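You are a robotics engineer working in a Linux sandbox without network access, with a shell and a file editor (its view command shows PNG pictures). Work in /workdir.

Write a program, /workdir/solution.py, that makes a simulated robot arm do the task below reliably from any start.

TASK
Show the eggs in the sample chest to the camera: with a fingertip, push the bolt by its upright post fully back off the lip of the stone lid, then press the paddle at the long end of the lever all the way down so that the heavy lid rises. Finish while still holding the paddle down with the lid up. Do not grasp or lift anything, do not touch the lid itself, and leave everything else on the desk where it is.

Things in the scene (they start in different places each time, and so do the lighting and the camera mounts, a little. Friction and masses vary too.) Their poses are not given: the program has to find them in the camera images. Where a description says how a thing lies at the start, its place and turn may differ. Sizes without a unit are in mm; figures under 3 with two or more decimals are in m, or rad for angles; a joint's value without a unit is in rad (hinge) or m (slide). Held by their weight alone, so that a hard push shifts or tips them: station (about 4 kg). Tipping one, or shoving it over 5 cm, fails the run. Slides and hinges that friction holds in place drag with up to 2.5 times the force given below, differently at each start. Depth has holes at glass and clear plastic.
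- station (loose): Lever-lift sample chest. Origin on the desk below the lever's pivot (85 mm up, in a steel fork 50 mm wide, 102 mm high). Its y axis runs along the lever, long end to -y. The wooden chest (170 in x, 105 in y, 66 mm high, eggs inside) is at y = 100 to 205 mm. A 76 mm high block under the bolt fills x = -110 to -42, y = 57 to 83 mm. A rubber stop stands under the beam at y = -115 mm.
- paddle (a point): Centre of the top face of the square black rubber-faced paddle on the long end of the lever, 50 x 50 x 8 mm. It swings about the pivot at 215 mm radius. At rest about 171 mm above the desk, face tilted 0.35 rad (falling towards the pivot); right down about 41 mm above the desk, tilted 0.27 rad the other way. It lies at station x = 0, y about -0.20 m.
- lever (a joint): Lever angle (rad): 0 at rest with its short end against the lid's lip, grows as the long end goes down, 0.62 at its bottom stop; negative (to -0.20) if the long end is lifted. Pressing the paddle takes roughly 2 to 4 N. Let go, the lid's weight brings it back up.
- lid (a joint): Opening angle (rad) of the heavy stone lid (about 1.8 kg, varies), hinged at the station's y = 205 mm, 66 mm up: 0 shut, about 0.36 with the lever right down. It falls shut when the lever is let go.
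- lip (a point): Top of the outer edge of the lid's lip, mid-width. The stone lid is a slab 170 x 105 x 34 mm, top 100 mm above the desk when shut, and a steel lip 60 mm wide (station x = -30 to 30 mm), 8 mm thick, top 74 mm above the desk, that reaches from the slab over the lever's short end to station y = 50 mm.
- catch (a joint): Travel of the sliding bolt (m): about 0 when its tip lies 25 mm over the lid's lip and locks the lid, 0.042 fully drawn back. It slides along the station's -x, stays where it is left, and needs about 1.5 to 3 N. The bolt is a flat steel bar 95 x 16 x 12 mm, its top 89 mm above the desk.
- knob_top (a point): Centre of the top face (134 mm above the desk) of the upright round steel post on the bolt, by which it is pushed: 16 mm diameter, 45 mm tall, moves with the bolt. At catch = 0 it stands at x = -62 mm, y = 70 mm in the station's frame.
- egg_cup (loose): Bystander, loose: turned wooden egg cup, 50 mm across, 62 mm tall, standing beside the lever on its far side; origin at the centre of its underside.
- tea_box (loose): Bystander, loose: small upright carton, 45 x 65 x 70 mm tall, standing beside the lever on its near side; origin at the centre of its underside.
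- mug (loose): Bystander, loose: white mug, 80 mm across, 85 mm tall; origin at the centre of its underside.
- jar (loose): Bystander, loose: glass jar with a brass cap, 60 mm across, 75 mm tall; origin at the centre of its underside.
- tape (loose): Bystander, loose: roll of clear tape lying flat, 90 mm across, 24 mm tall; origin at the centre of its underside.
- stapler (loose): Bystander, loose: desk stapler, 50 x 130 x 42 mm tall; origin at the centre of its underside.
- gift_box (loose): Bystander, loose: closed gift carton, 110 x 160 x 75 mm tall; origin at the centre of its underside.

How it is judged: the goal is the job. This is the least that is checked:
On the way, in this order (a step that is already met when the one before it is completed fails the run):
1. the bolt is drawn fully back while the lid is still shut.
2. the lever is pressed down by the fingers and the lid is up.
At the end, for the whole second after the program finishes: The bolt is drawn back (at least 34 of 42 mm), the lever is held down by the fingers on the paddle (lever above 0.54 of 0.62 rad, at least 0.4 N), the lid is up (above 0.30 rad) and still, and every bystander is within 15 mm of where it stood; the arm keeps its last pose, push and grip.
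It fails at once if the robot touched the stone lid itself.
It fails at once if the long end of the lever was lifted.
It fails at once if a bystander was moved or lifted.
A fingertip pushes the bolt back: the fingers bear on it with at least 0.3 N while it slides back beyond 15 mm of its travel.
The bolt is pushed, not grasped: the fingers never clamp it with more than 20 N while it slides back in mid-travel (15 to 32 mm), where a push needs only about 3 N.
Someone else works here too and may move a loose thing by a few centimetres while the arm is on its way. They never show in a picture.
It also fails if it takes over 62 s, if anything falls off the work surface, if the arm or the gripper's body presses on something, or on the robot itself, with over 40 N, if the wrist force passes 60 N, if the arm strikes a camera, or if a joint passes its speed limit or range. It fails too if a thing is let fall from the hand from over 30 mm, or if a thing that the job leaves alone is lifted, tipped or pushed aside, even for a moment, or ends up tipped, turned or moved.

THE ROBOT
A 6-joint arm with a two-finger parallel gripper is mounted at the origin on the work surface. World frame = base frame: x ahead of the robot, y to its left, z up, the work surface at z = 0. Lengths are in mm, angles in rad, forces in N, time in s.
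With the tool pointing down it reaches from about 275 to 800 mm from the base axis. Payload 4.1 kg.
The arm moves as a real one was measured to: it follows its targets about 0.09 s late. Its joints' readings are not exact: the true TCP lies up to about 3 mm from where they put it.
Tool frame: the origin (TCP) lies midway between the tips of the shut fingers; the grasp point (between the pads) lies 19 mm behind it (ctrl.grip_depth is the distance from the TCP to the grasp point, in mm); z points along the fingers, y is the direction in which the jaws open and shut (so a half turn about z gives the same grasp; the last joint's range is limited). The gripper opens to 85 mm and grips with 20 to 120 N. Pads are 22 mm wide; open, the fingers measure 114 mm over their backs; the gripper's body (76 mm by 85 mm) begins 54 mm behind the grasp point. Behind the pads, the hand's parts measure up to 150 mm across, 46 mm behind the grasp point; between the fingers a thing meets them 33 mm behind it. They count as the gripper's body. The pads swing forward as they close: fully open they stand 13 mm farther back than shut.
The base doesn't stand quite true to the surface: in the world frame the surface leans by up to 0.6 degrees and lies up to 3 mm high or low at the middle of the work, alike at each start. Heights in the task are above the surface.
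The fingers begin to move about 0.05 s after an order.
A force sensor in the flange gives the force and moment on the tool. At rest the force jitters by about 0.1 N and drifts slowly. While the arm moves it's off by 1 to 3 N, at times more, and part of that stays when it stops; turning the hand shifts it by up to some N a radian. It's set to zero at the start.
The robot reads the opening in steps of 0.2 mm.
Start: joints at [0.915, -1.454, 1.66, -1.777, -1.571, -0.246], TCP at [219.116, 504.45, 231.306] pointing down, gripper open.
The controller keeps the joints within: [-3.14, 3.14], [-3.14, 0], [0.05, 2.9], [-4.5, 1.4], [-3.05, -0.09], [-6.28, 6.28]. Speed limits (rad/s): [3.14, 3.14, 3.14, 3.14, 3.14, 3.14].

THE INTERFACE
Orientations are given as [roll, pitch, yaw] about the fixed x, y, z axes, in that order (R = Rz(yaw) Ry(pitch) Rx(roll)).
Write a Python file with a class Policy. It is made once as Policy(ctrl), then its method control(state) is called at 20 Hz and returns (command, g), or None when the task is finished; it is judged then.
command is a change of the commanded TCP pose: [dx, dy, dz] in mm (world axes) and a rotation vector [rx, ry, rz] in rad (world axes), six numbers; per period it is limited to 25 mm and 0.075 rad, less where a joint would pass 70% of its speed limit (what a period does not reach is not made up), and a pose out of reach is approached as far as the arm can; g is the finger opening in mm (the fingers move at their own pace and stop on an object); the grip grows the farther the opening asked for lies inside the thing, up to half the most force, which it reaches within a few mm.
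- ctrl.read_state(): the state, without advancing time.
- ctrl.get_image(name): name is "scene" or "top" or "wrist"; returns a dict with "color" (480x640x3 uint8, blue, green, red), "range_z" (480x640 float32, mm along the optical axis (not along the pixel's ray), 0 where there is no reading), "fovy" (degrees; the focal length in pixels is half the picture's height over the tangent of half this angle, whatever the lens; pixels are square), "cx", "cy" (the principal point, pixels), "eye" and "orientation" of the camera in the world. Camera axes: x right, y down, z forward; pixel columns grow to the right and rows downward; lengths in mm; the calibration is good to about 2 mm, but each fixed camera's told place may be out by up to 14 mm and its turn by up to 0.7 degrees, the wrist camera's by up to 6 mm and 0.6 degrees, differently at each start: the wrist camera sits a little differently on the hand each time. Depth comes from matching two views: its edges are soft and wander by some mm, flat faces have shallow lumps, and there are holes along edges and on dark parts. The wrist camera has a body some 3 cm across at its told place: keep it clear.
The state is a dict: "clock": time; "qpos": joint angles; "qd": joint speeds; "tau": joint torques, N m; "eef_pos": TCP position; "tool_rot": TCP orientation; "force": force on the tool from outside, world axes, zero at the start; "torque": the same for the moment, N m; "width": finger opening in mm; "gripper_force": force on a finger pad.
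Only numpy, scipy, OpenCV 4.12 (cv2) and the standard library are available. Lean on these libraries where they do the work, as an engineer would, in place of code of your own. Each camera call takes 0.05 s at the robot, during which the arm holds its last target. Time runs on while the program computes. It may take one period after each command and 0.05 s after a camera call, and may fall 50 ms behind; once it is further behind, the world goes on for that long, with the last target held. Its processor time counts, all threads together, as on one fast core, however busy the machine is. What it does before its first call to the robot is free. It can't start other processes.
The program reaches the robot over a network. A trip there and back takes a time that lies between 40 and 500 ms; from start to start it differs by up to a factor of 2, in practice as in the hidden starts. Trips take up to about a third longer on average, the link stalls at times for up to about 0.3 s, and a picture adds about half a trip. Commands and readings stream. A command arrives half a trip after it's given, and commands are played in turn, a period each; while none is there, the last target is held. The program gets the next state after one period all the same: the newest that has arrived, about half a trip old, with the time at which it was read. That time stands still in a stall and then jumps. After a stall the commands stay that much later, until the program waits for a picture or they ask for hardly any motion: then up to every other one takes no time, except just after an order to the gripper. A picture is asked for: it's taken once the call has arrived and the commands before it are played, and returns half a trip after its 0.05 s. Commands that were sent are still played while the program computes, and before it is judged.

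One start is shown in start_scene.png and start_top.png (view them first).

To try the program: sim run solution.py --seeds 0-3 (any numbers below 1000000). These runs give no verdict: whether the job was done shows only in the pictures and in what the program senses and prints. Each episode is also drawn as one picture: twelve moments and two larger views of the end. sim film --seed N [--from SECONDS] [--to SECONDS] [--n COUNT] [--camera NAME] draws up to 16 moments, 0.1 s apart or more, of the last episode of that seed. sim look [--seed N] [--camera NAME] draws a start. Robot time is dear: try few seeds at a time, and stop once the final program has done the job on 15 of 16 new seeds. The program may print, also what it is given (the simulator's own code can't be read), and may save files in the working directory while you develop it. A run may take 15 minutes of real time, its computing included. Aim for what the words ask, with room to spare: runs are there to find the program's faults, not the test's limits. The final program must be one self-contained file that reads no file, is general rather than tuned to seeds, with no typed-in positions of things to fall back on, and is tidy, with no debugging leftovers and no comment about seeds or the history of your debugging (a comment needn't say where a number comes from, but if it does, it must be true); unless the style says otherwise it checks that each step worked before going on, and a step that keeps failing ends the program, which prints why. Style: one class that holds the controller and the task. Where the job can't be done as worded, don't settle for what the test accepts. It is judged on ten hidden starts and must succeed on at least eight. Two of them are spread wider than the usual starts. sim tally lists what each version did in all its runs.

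View /workdir/start_scene.png

View /workdir/start_top.png

```bash
cd /workdir; ls -la; sim --help; sim run --help; sim look --help; sim film --help; nproc; python3 -V
```

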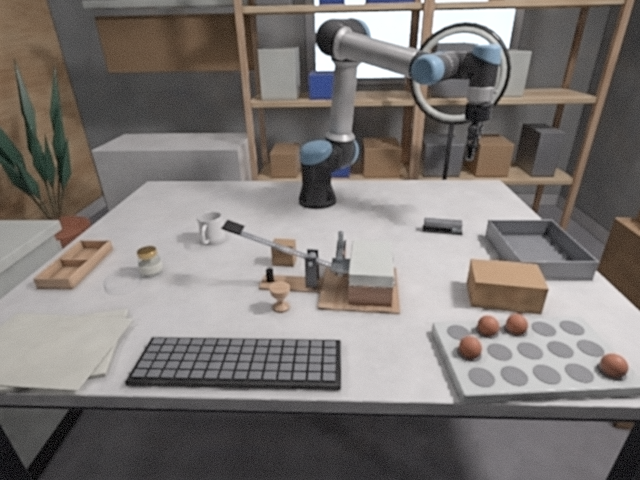

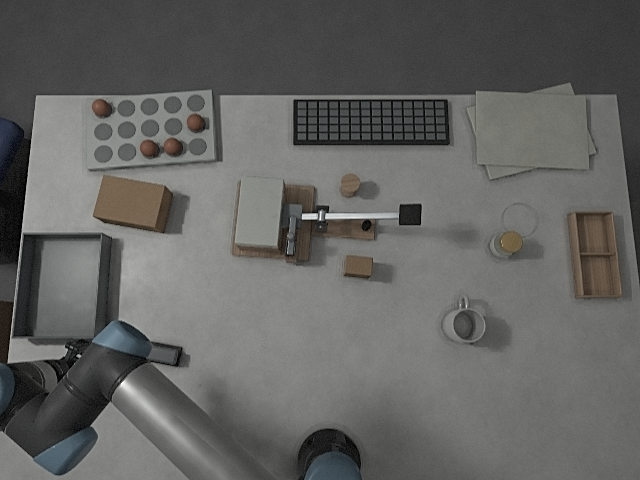

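```text
total 844
drwxr-xr-x  3 agent agent   4096 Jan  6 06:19 .
drwxr-xr-x 23 root  root    4096 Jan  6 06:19 ..
drwxr-xr-x  2 agent agent   4096 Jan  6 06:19 pics
-rw-r--r--  1 agent agent 458389 Jan  1  1970 start_scene.png
-rw-r--r--  1 agent agent 392853 Jan  1  1970 start_top.png
usage: sim [-h] {run,look,film,tally} ...

positional arguments:
  {run,look,film,tally}

options:
  -h, --help            show this help message and exit
usage: sim run [-h] [--seeds SEEDS] [--film] program

positional arguments:
  program

options:
  -h, --help     show this help message and exit
  --seeds SEEDS
  --film
usage: sim look [-h] [--seed SEED] [--camera CAMERA]

options:
  -h, --help       show this help message and exit
  --seed SEED
  --camera CAMERA
usage: sim film [-h] [--seed SEED] [--from START] [--to STOP] [--n N]
                [--camera CAMERA]

options:
  -h, --help       show this help message and exit
  --seed SEED
  --from START
  --to STOP
  --n N
  --camera CAMERA
4
Python 3.13.15
```

```bash
cd /workdir; mkdir -p data; cat > probe.py <<'E'
import numpy as np, pickle, time, os
class Policy:
    def __init__(s, ctrl):
        s.c=ctrl; s.g=s.run()
    def control(s, st):
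        s.st=st
        return next(s.g, None)
    def run(s):
        d={'st':s.st}
        print(s.st, s.c.grip_depth, [a for a in dir(s.c) if not a.startswith('_')])
        for n in ('top','scene','wrist'):
            d[n]=s.c.get_image(n)
            print(n,{k:v for k,v in d[n].items() if k not in('color','range_z')}, s.c.read_state()['clock'])
        pickle.dump(d,open('/workdir/data/p%d.pkl'%len(os.listdir('/workdir/data')),'wb'))
        yield np.zeros(6),85
E
sim run probe.py --seeds 0-2; ls data pics; sim look --seed 1 --camera wrist; for s in 3 4 5 6 7 8; do sim look --seed $s --camera top; done
```

```text
seed 0: ran (2.84 s, 0.15 s of it while the program computed)
  peaks (forces smoothed over 0.04 s; joint_speed as a share of its limit): {'wrist_N': 0.03, 'joint_speed': 0.0}
  printed:
    {'clock': 0.0, 'qpos': array([ 0.91488 , -1.453512,  1.660032, -1.777296, -1.5708  , -0.246132]), 'qd': array([ 8.32946289e-04, -5.90344772e-04, -1.50441388e-03, -2.84591600e-04,
           -1.26877218e-03,  9.13137677e-05]), 'tau': array([ 3.27792393e-02, -2.76098359e+01, -2.27115338e+01, -2.53092307e+00,
            5.44775279e-03,  2.09232507e-03]), 'eef_pos': array([219.11795086, 504.43494797, 231.29665076]), 'tool_rot': array([-3.14159126e+00,  2.06091810e-05,  1.16101200e+00]), 'force': array([0., 0., 0.]), 'torque': array([-7.81701398e-05, -1.09987884e-03,  6.65328149e-04]), 'gripper_force': 0.0, 'width': 85.34} 18.700000000000003 ['MotionError', 'get_image', 'grip_depth', 'read_state']
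    top {'fovy': 52.03216927803415, 'cx': 309.49889239619665, 'cy': 245.94057800755132, 'eye': array([ 286.03186313,   36.5053252 , 1244.36848607]), 'orientation': array([-2.93853408, -0.00715839, -1.6023822 ])} 0.45
    scene {'fovy': 62.18239093338902, 'cx': 319.0736062934827, 'cy': 233.96540889789802, 'eye': array([1457.3941553 ,   83.86580521,  623.8716113 ]), 'orientation': array([-2.04953257e+00, -2.04360052e-03,  1.61971411e+00])} 0.85
    wrist {'fovy': 69.1874385161919, 'cx': 320.3076439688883, 'cy': 243.42512345125795, 'eye': array([235.28209929, 571.50006895, 372.31302934]), 'orientation': array([ 2.87078138e+00, -5.40375914e-04, -4.11360790e-01])} 1.225
seed 1: ran (2.5 s, 0.25 s of it while the program computed)
  peaks (forces smoothed over 0.04 s; joint_speed as a share of its limit): {'wrist_N': 0.02, 'joint_speed': 0.0}
  printed:
    {'clock': 0.0, 'qpos': array([ 0.914904, -1.453488,  1.660008, -1.777308, -1.5708  , -0.246096]), 'qd': array([-0.00031523,  0.00021904, -0.00125953,  0.00033733,  0.00192625,
            0.00154005]), 'tau': array([ 3.39094397e-02, -2.76166702e+01, -2.27089543e+01, -2.53014907e+00,
            1.12070023e-02,  4.86100686e-03]), 'eef_pos': array([219.11402311, 504.45083472, 231.29665703]), 'tool_rot': array([3.14159112e+00, 8.97078027e-06, 1.16100000e+00]), 'force': array([0., 0., 0.]), 'torque': array([0.01274822, 0.00849832, 0.00480367]), 'gripper_force': 0.0, 'width': 85.34} 18.700000000000003 ['MotionError', 'get_image', 'grip_depth', 'read_state']
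    top {'fovy': 52.03216927803415, 'cx': 309.49889239619665, 'cy': 245.94057800755132, 'eye': array([ 258.63799471,   50.24362443, 1258.95171902]), 'orientation': array([-2.9301171,  0.004748 , -1.611003 ])} 0.45
    scene {'fovy': 62.18239093338902, 'cx': 319.0736062934827, 'cy': 233.96540889789802, 'eye': array([1463.62853003,   64.3312139 ,  578.02493673]), 'orientation': array([-2.02861873e+00, -2.02084377e-03,  1.59352690e+00])} 0.7167
    wrist {'fovy': 69.1874385161919, 'cx': 320.3076439688883, 'cy': 243.42512345125795, 'eye': array([235.27374454, 571.50476649, 372.31054615]), 'orientation': array([ 2.87078160e+00, -5.40470515e-04, -4.11360889e-01])} 1.0
seed 2: ran (2.47 s, 0.26 s of it while the program computed)
  peaks (forces smoothed over 0.04 s; joint_speed as a share of its limit): {'wrist_N': 0.02, 'joint_speed': 0.0}
  printed:
    {'clock': 0.0, 'qpos': array([ 0.914928, -1.453488,  1.66002 , -1.777296, -1.570812, -0.246072]), 'qd': array([-0.00052228, -0.0008176 ,  0.00121416,  0.0010055 ,  0.00112173,
           -0.00112956]), 'tau': array([ 3.27979622e-02, -2.76212643e+01, -2.27117374e+01, -2.53102696e+00,
            5.92066444e-03, -3.74664876e-03]), 'eef_pos': array([219.09992646, 504.44812782, 231.28965316]), 'tool_rot': array([3.14158533e+00, 3.51709395e-05, 1.16100000e+00]), 'force': array([0., 0., 0.]), 'torque': array([-0.0001957 ,  0.00185204,  0.00139661]), 'gripper_force': 0.0, 'width': 85.34} 18.700000000000003 ['MotionError', 'get_image', 'grip_depth', 'read_state']
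    top {'fovy': 52.03216927803415, 'cx': 309.49889239619665, 'cy': 245.94057800755132, 'eye': array([ 277.08668989,   63.51430338, 1273.05961912]), 'orientation': array([-2.92907904, -0.0100169 , -1.6792135 ])} 0.45
    scene {'fovy': 62.18239093338902, 'cx': 319.0736062934827, 'cy': 233.96540889789802, 'eye': array([1474.12923901,   96.24715194,  601.57741988]), 'orientation': array([-2.04491721,  0.02486116,  1.62996191])} 0.7083
    wrist {'fovy': 69.1874385161919, 'cx': 320.3076439688883, 'cy': 243.42512345125795, 'eye': array([235.26306716, 571.50772285, 372.30779414]), 'orientation': array([ 2.87078153e+00, -5.40411378e-04, -4.11360831e-01])} 0.9667
seed 0 drawn, picture: /workdir/pics/film_3_0.png
seed 1 drawn, picture: /workdir/pics/film_3_1.png
seed 2 drawn, picture: /workdir/pics/film_3_2.png
3 run
data:
p0.pkl
p1.pkl
p2.pkl

pics:
film_3_0.png
film_3_1.png
film_3_2.png
picture: /workdir/pics/look_1.png
picture: /workdir/pics/look_2.png
picture: /workdir/pics/look_3.png
picture: /workdir/pics/look_4.png
picture: /workdir/pics/look_5.png
picture: /workdir/pics/look_6.png
picture: /workdir/pics/look_7.png
```

```bash
cd /workdir; cat > v.py <<'E'
import cv2,numpy as np,pickle
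ims=[cv2.imread(f'pics/look_{i}.png') for i in range(2,8)]
print(ims[0].shape)
cv2.imwrite('m.png',np.vstack([np.hstack(ims[:3]),np.hstack(ims[3:])]))
rows=[]
for i in range(3):
    d=pickle.load(open(f'data/p{i}.pkl','rb'))
    from scipy.spatial.transform import Rotation as R
    r=[]
    for n in ('top','scene'):
        im=d[n];f=240/np.tan(np.radians(im['fovy']/2));v,u=np.mgrid[:480,:640];z=im['range_z']
        P=np.dstack([(u-im['cx'])/f*z,(v-im['cy'])/f*z,z])@R.from_euler('xyz',im['orientation']).as_matrix().T+im['eye']
        h=cv2.applyColorMap(np.clip((P[...,2]+20)*1.2,0,255).astype('u1'),cv2.COLORMAP_TURBO);h[z==0]=0
        if n=='top': r.append(im['color'])
        r.append(h)
    rows.append(np.hstack(r))
cv2.imwrite('m2.png',np.vstack(rows))
E
python3 v.py
```

View /workdir/m.png

View /workdir/m2.png

View /workdir/pics/look_1.png

```text
(480, 640, 3)
```

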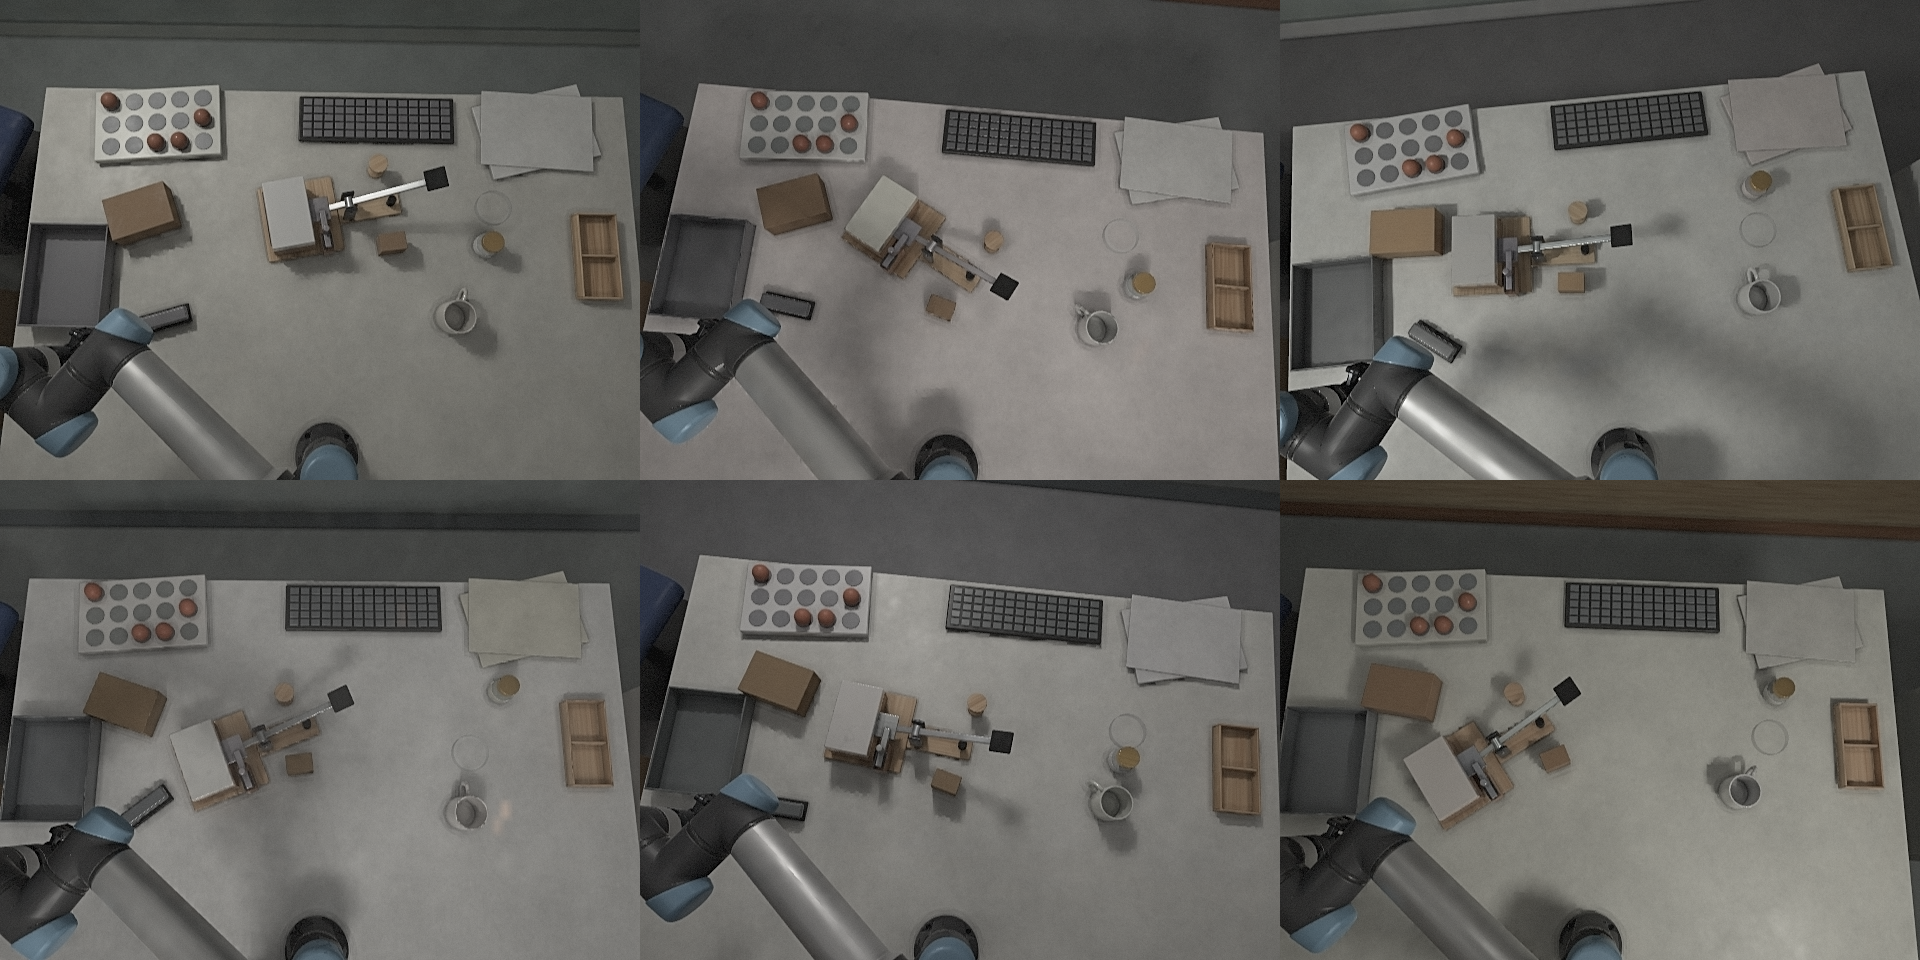

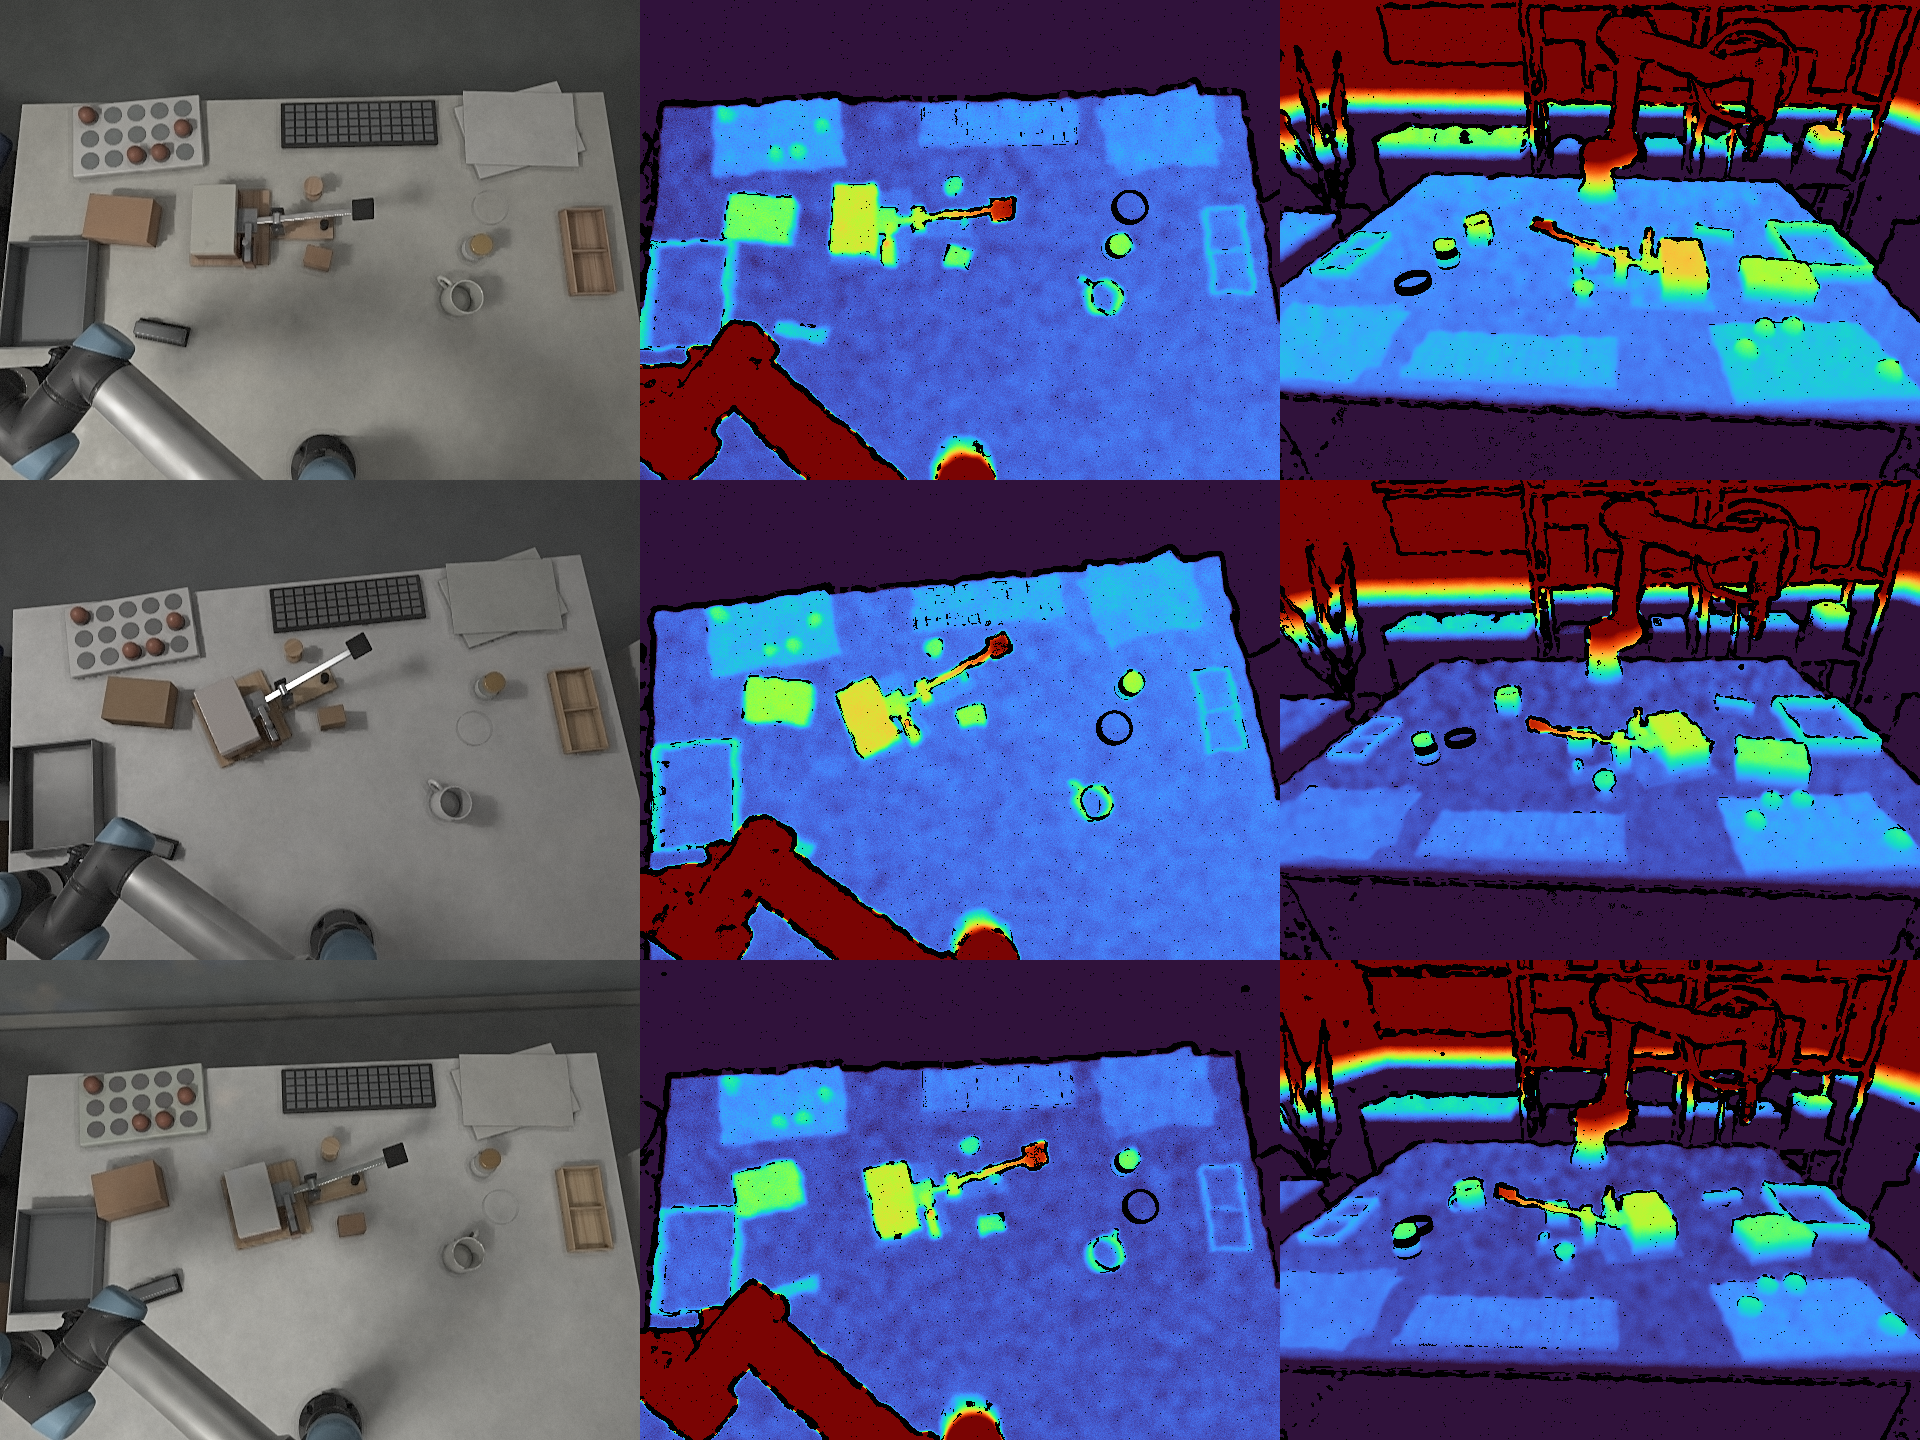

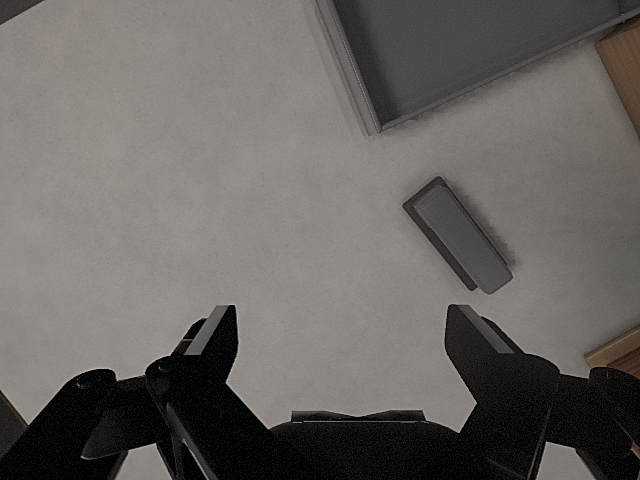

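```bash
cd /workdir; cat > probe2.py <<'E'
import numpy as np, pickle, time, os, cv2
from scipy.spatial.transform import Rotation as R
def cloud(im):
    f=240/np.tan(np.radians(im['fovy']/2));v,u=np.mgrid[:480,:640];z=im['range_z']
    P=np.dstack([(u-im['cx'])/f*z,(v-im['cy'])/f*z,z])@R.from_euler('xyz',im['orientation']).as_matrix().T+im['eye']
    return P[z>0]
def level(P):
    Q=P[(abs(P[:,2])<35)&(np.hypot(P[:,0],P[:,1])<900)][::7]
    A=np.c_[Q[:,:2],np.ones(len(Q))]; c=np.array([0,0,np.median(Q[:,2])])
    for t in (12,8,5,4,3):
        k=abs(A@c-Q[:,2])<t; c=np.linalg.lstsq(A[k],Q[k,2],rcond=None)[0]
    return c
def coarse(im):
    P=cloud(im);c=level(P);h=P[:,2]-P[:,:2]@c[:2]-c[2]
    def grid(k):
        return np.histogram2d(P[k,0],P[k,1],bins=[np.arange(0,1100,5),np.arange(-700,700,5)])[0]>0
    g=cv2.morphologyEx(grid(abs(h-100)<10).astype('u1'),cv2.MORPH_CLOSE,np.ones((2,2)))
    g=cv2.morphologyEx(g,cv2.MORPH_OPEN,np.ones((7,7)))
    n,l,s,ce=cv2.connectedComponentsWithStats(g);i=1+np.argmax(s[1:,4]);lid=ce[i,::-1]*5+[2.5,-697.5]
    k=(h>155)&(h<195)&(abs(np.linalg.norm(P[:,:2]-lid,axis=1)-350)<35)
    p=np.median(P[k,:2],0);d=lid-p;yaw=np.arctan2(d[1],d[0])-np.pi/2
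    o=lid-d/np.linalg.norm(d)*152.5
    print('coarse',o,yaw,np.linalg.norm(d),p,c)
    return o,yaw
class Policy:
    def __init__(s, ctrl):
        s.c=ctrl; s.g=s.run()
    def control(s, st):
        s.st=st
        return next(s.g, None)
    def go(s,p,yaw,v=250):
        dy=yaw-s.yaw;d=p-s.p
        n=int(max(np.linalg.norm(d)/v,abs(dy)/.8,.3)*1.57*20)+1
        for w in np.diff(.5-.5*np.cos(np.linspace(0,np.pi,n+1))):
            yield np.r_[d*w,0,0,dy*w],0
        s.p=p;s.yaw=yaw
        for i in range(14): yield np.zeros(6),0
    def run(s):
        s.p=s.st['eef_pos'].copy();s.yaw=s.st['tool_rot'][2]
        d={'top':s.c.get_image('top'),'w':[]}
        o,yaw=coarse(d['top']);Rs=R.from_euler('z',yaw)
        d['o']=o;d['yaw']=yaw
        for q,t in (((0,20,280),0),((-30,70,200),0),((-30,70,160),0),((0,-197,230),0),((0,-150,260),0),((0,20,280),-np.pi)):
            yield from s.go(Rs.apply(q)+np.r_[o,0],yaw+np.pi/2+t)
            d['w'].append((s.c.get_image('wrist'),s.st));print(s.st['clock'],s.st['eef_pos']-s.p,s.st['force'],s.st['width'],s.st['gripper_force'])
        pickle.dump(d,open('/workdir/data/q%d.pkl'%len([f for f in os.listdir('/workdir/data') if f[0]=='q']),'wb'))
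E
python3 -c "
from probe2 import *
for i in range(3): coarse(pickle.load(open(f'data/p{i}.pkl','rb'))['top'])"
sim run probe2.py --seeds 0-2
cat > v.py <<'E'
import cv2,numpy as np,pickle,sys
from scipy.spatial.transform import Rotation as R
d=pickle.load(open(sys.argv[1],'rb'))
a=[];b=[]
for im,st in d['w']:
    f=240/np.tan(np.radians(im['fovy']/2));v,u=np.mgrid[:480,:640];z=im['range_z']
    P=np.dstack([(u-im['cx'])/f*z,(v-im['cy'])/f*z,z])@R.from_euler('xyz',im['orientation']).as_matrix().T+im['eye']
    h=cv2.applyColorMap(np.clip((P[...,2]+20)*1.2,0,255).astype('u1'),cv2.COLORMAP_TURBO);h[z==0]=0
    print(z[z>0].min())
    a.append(im['color']);b.append(h)
cv2.imwrite('m.png',np.vstack([np.hstack(a[:3]),np.hstack(b[:3]),np.hstack(a[3:6]),np.hstack(b[3:6])]))
E
python3 v.py data/q0.pkl
```

View /workdir/m.png

```text
coarse [596.39154123 101.972262  ] -0.042728246172940354 353.10760352518815 [587.82253813 -98.45224443] [-3.02251921e-03 -7.31858070e-03  4.54683287e+00]
coarse [627.58604144  83.47765143] 0.32437709328539976 354.12469930468467 [ 691.84754823 -107.63220733] [ 4.65749574e-03 -6.13529944e-03  7.71444032e+00]
coarse [567.8488634   40.19725271] 0.18756480864815783 350.7923154438322 [ 604.82383046 -154.61725952] [-0.0033305   0.00115978  0.91511117]
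seed 0: ran (22.48 s, 1.1 s of it while the program computed)
  peaks (forces smoothed over 0.04 s; joint_speed as a share of its limit): {'wrist_N': 1.32, 'joint_speed': 0.27}
  printed:
    coarse [596.39154123 101.972262  ] -0.042728246172940354 353.10760352518815 [587.82253813 -98.45224443] [-3.02251921e-03 -7.31858070e-03  4.54683287e+00]
    5.475 [-0.00248294  0.00547166 -0.00770086] [-2.76745497  0.08540086 -0.16032655] 0.0 0.0
    7.2583 [-0.00764838  0.00559358 -0.00997249] [-2.62078514  0.41786008  0.18326111] 0.0 0.0
    8.8917 [-0.01408024  0.02936694 -0.0019314 ] [-2.1210522   0.37030763  0.12763518] 0.0 0.0
    11.75 [0.00414938 0.03156869 0.01086746] [-2.38994774  0.42860175 -0.4850636 ] 0.0 0.0
    13.3417 [-0.00401769  0.01872998  0.00442756] [-2.07008829 -0.19863178 -0.10134144] 0.0 0.0
    20.6417 [-0.00756084  0.02641179  0.01596425] [ -0.04587572 -11.17932105  -0.16279962] 0.0 0.0
seed 1: ran (21.92 s, 1.23 s of it while the program computed)
  peaks (forces smoothed over 0.04 s; joint_speed as a share of its limit): {'wrist_N': 1.26, 'joint_speed': 0.27}
  printed:
    coarse [567.8488634   40.19725271] 0.18756480864815783 350.7923154438322 [ 604.82383046 -154.61725952] [-0.0033305   0.00115978  0.91511117]
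    5.6833 [ 0.00568819 -0.0086895  -0.00342812] [1.47467903 2.85081176 0.58221295] 0.0 0.0
    7.3333 [ 0.00455529 -0.01334404  0.00876231] [ 2.08519083  2.39136539 -0.04404373] 0.0 0.0
    8.8167 [ 0.00085123 -0.00360893  0.00665424] [1.03361009 1.66866551 0.59051085] 0.0 0.0
    11.5667 [ 0.00886472 -0.00047848  0.00064782] [ 1.69074663  2.38487307 -0.84150146] 0.0 0.0
    13.05 [ 0.00012244 -0.00431867  0.00249296] [1.09012474 2.38448364 0.52804008] 0.0 0.0
    20.2333 [ 0.00930034 -0.00917196  0.00246181] [-5.78645955  3.9769633  -0.43097048] 0.0 0.0
seed 2: ran (21.21 s, 0.63 s of it while the program computed)
  peaks (forces smoothed over 0.04 s; joint_speed as a share of its limit): {'wrist_N': 1.27, 'joint_speed': 0.27}
  printed:
    coarse [627.58604144  83.47765143] 0.32437709328539976 354.12469930468467 [ 691.84754823 -107.63220733] [ 4.65749574e-03 -6.13529944e-03  7.71444032e+00]
    5.125 [0.01184446 0.02069992 0.00105711] [0.52830125 0.86731761 0.4781942 ] 0.0 0.0
    6.75 [0.01703961 0.00259552 0.01882157] [ 0.81930947 -0.20470344 -0.22675688] 0.0 0.0
    8.2167 [ 0.01990231 -0.00065442  0.00774088] [ 0.19992123  0.5911487  -0.21164151] 0.0 0.0
    10.925 [0.02184649 0.01237662 0.0151475 ] [ 0.08087109  0.40149446 -0.23527757] 0.0 0.0
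    12.4 [ 0.01634934 -0.00452437  0.01858726] [0.60270282 0.171562   0.0472575 ] 0.0 0.0
    19.575 [0.01323833 0.0033816  0.0217216 ] [-2.70265229  0.55813059 -0.40520798] 0.0 0.0
seed 0 drawn, picture: /workdir/pics/film_6_0.png
seed 1 drawn, picture: /workdir/pics/film_6_1.png
seed 2 drawn, picture: /workdir/pics/film_6_2.png
3 run
56.4248
56.306114
56.458733
56.208263
56.29244
55.950966
```

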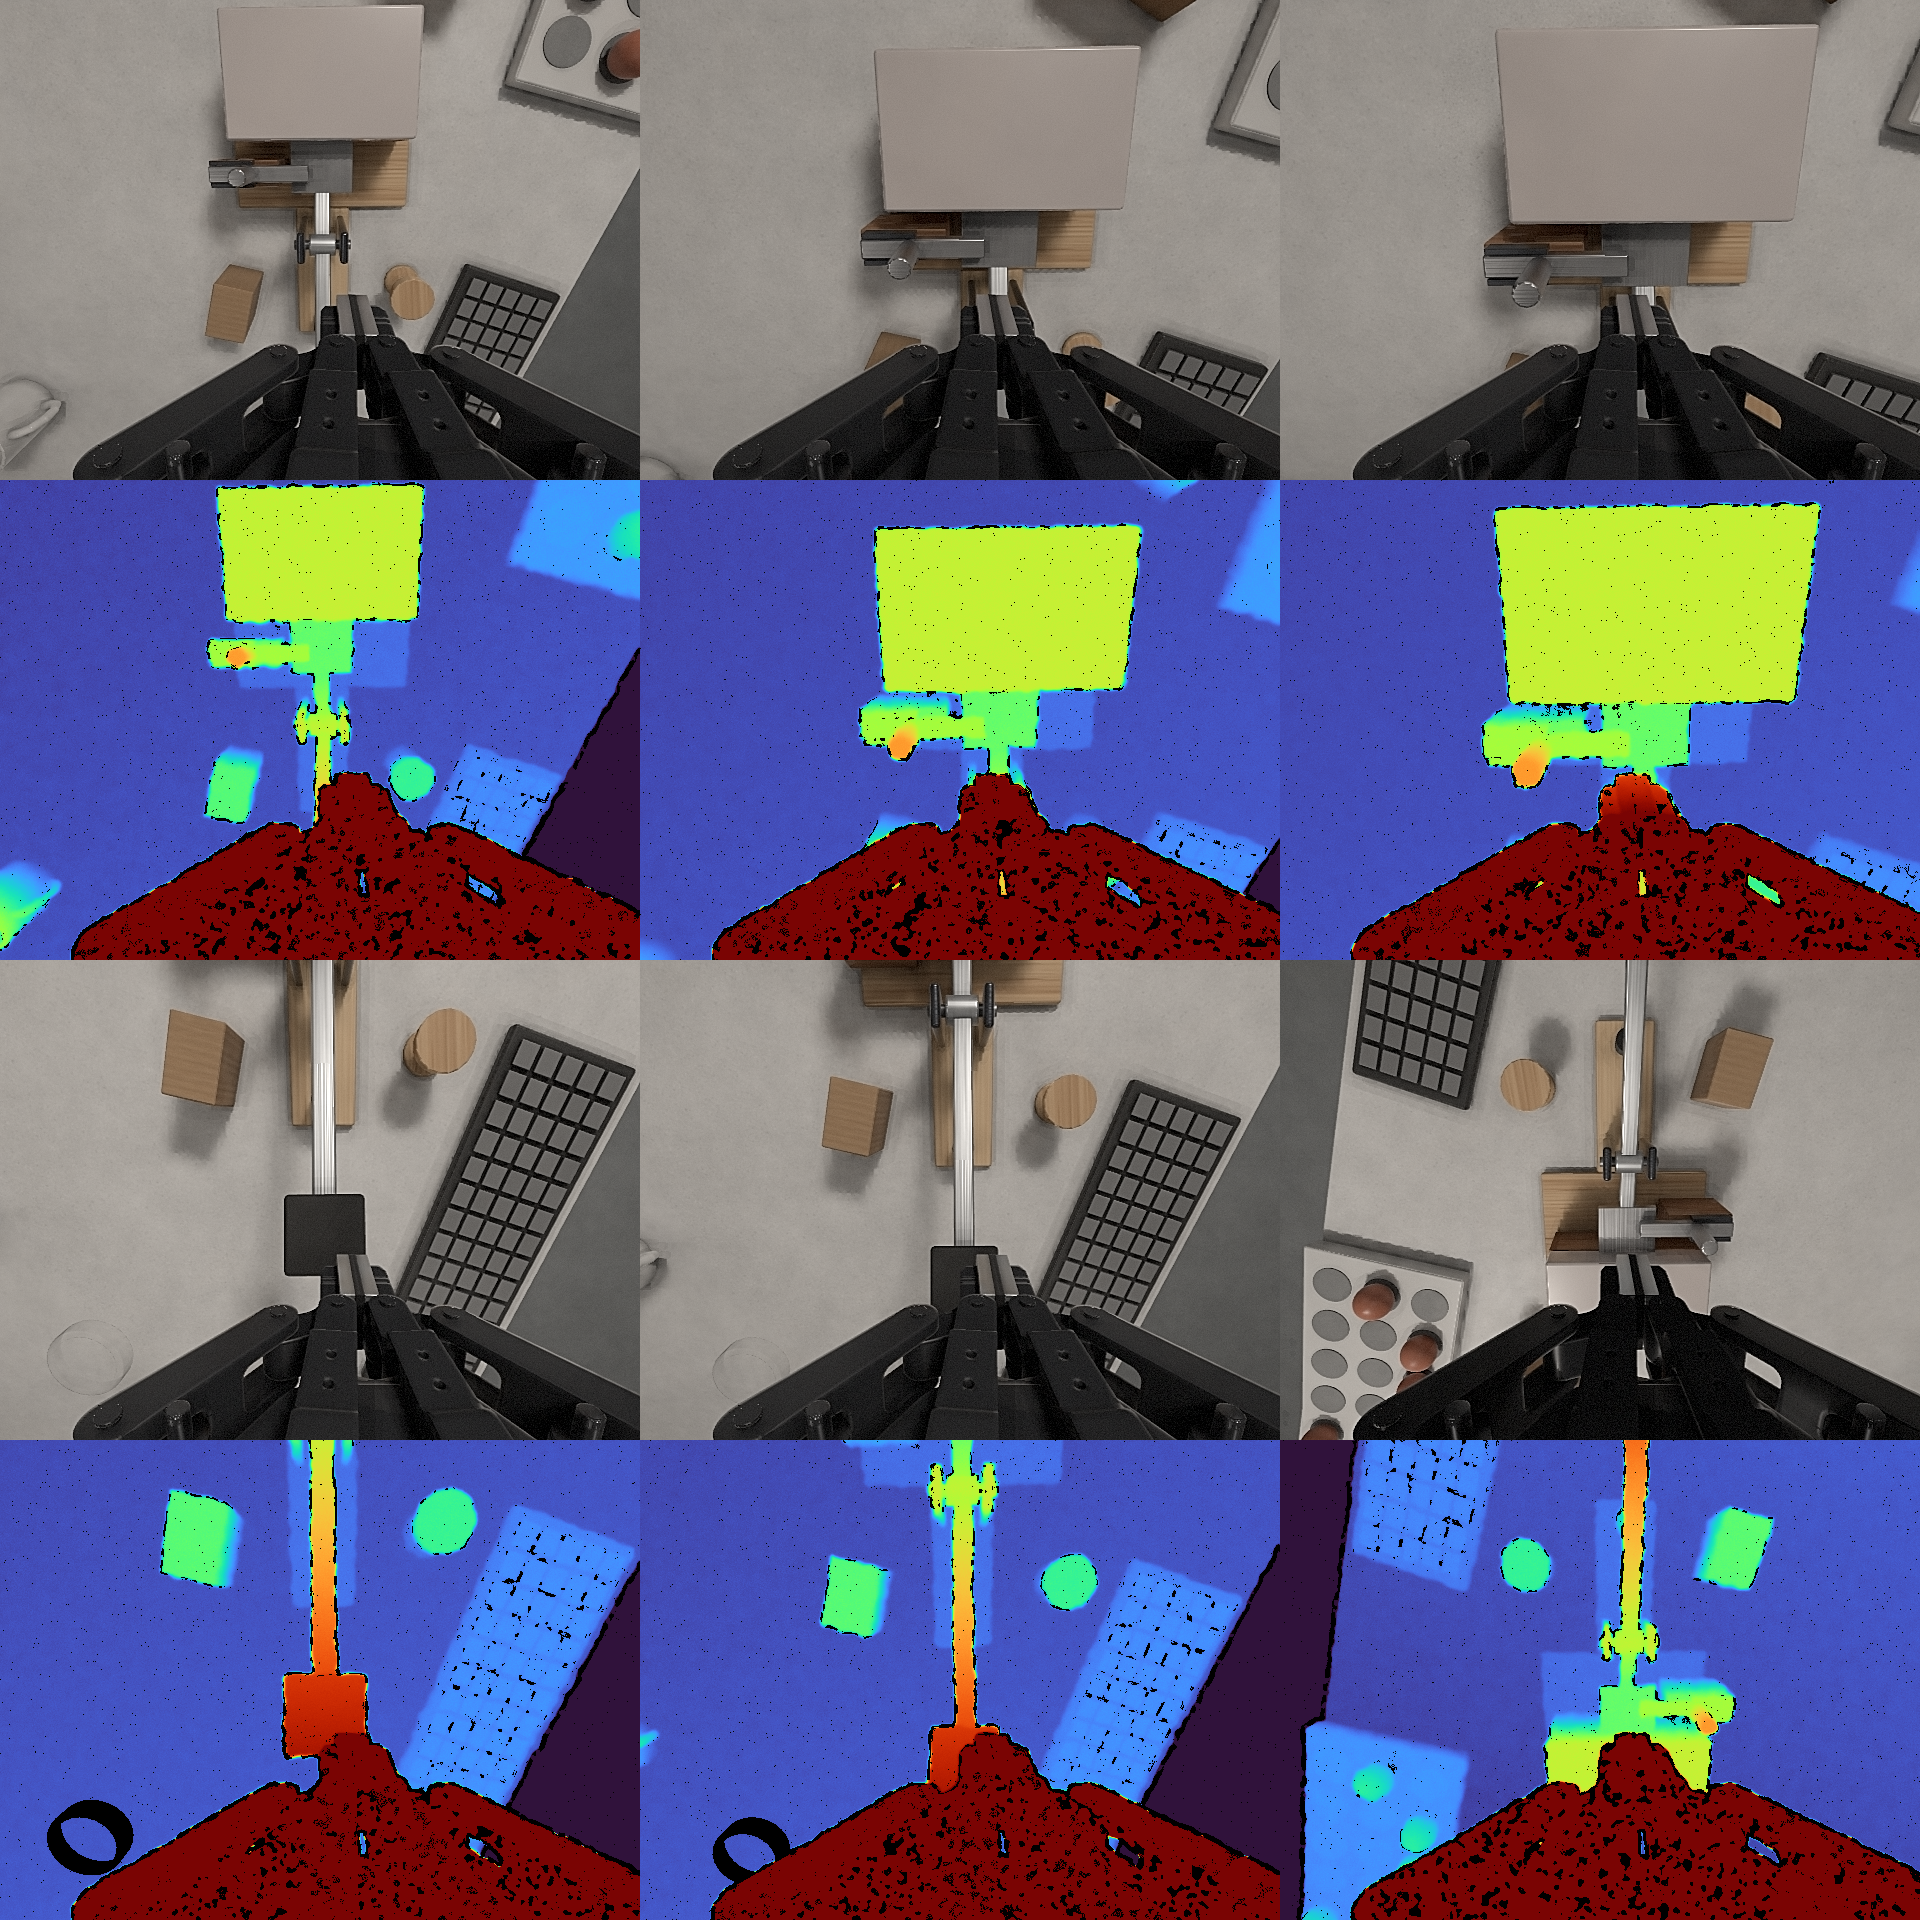

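```bash
cd /workdir; cat > a.py <<'E'
from probe2 import *
import matplotlib; matplotlib.use('Agg'); import matplotlib.pyplot as plt
fig,ax=plt.subplots(3,3,figsize=(18,16))
for i in range(3):
    d=pickle.load(open(f'data/q{i}.pkl','rb'));print('---',d['o'],d['yaw'])
    Rs=R.from_euler('z',d['yaw'])
    for j,(im,st) in enumerate(d['w']):
        P=cloud(im);c=level(P);h=P[:,2]-P[:,:2]@c[:2]-c[2]
        T=R.from_euler('xyz',st['tool_rot']).inv().apply(P-st['eef_pos'])
        S=Rs.inv().apply(P-np.r_[d['o'],0])
        k=(T[:,2]>-25)&(T[:,2]<-8)&(abs(T[:,1])<25)&(abs(T[:,0])<30)
        out=[c[:2]*1000,c@np.r_[d['o'],1],'fing',np.median(T[k,0]),np.percentile(T[k,1],[3,97])]
        k=(abs(h-100)<4)&(S[:,1]>85)&(S[:,1]<225)&(abs(S[:,0])<110)
        if k.sum()>3000 and j<3: out+=['lid',cv2.minAreaRect(S[k,:2].astype('f4')),np.median(h[k])]
        k=(abs(h-134)<5)&(np.hypot(S[:,0]+62,S[:,1]-70)<25)
        if k.sum()>10: out+=['post',S[k,:2].mean(0),np.median(h[k]),k.sum()]
        np.set_printoptions(precision=1,suppress=True);print(*[np.round(x,1) if isinstance(x,float) else x for x in out])
        if j==0:
            k=(T[:,2]>-70)&(T[:,2]<20)&(abs(T[:,1])<45)
            ax[i,0].scatter(T[k,1],T[k,2],c=T[k,0],s=3,cmap='turbo');ax[i,0].grid()
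            ax[i,1].scatter(T[k,0],T[k,2],c=T[k,1],s=3,cmap='turbo');ax[i,1].grid()
        if j==1:
            k=(h>70)&(h<150);ax[i,2].scatter(S[k,0],S[k,1],c=h[k],s=1,cmap='turbo');ax[i,2].grid();ax[i,2].axis('equal')
plt.tight_layout();plt.savefig('m.png')
E
python3 a.py
```

View /workdir/m.png

```text
Traceback (most recent call last):
  File "/workdir/a.py", line 2, in <module>
    import matplotlib; matplotlib.use('Agg'); import matplotlib.pyplot as plt
    ^^^^^^^^^^^^^^^^^
ModuleNotFoundError: No module named 'matplotlib'
```

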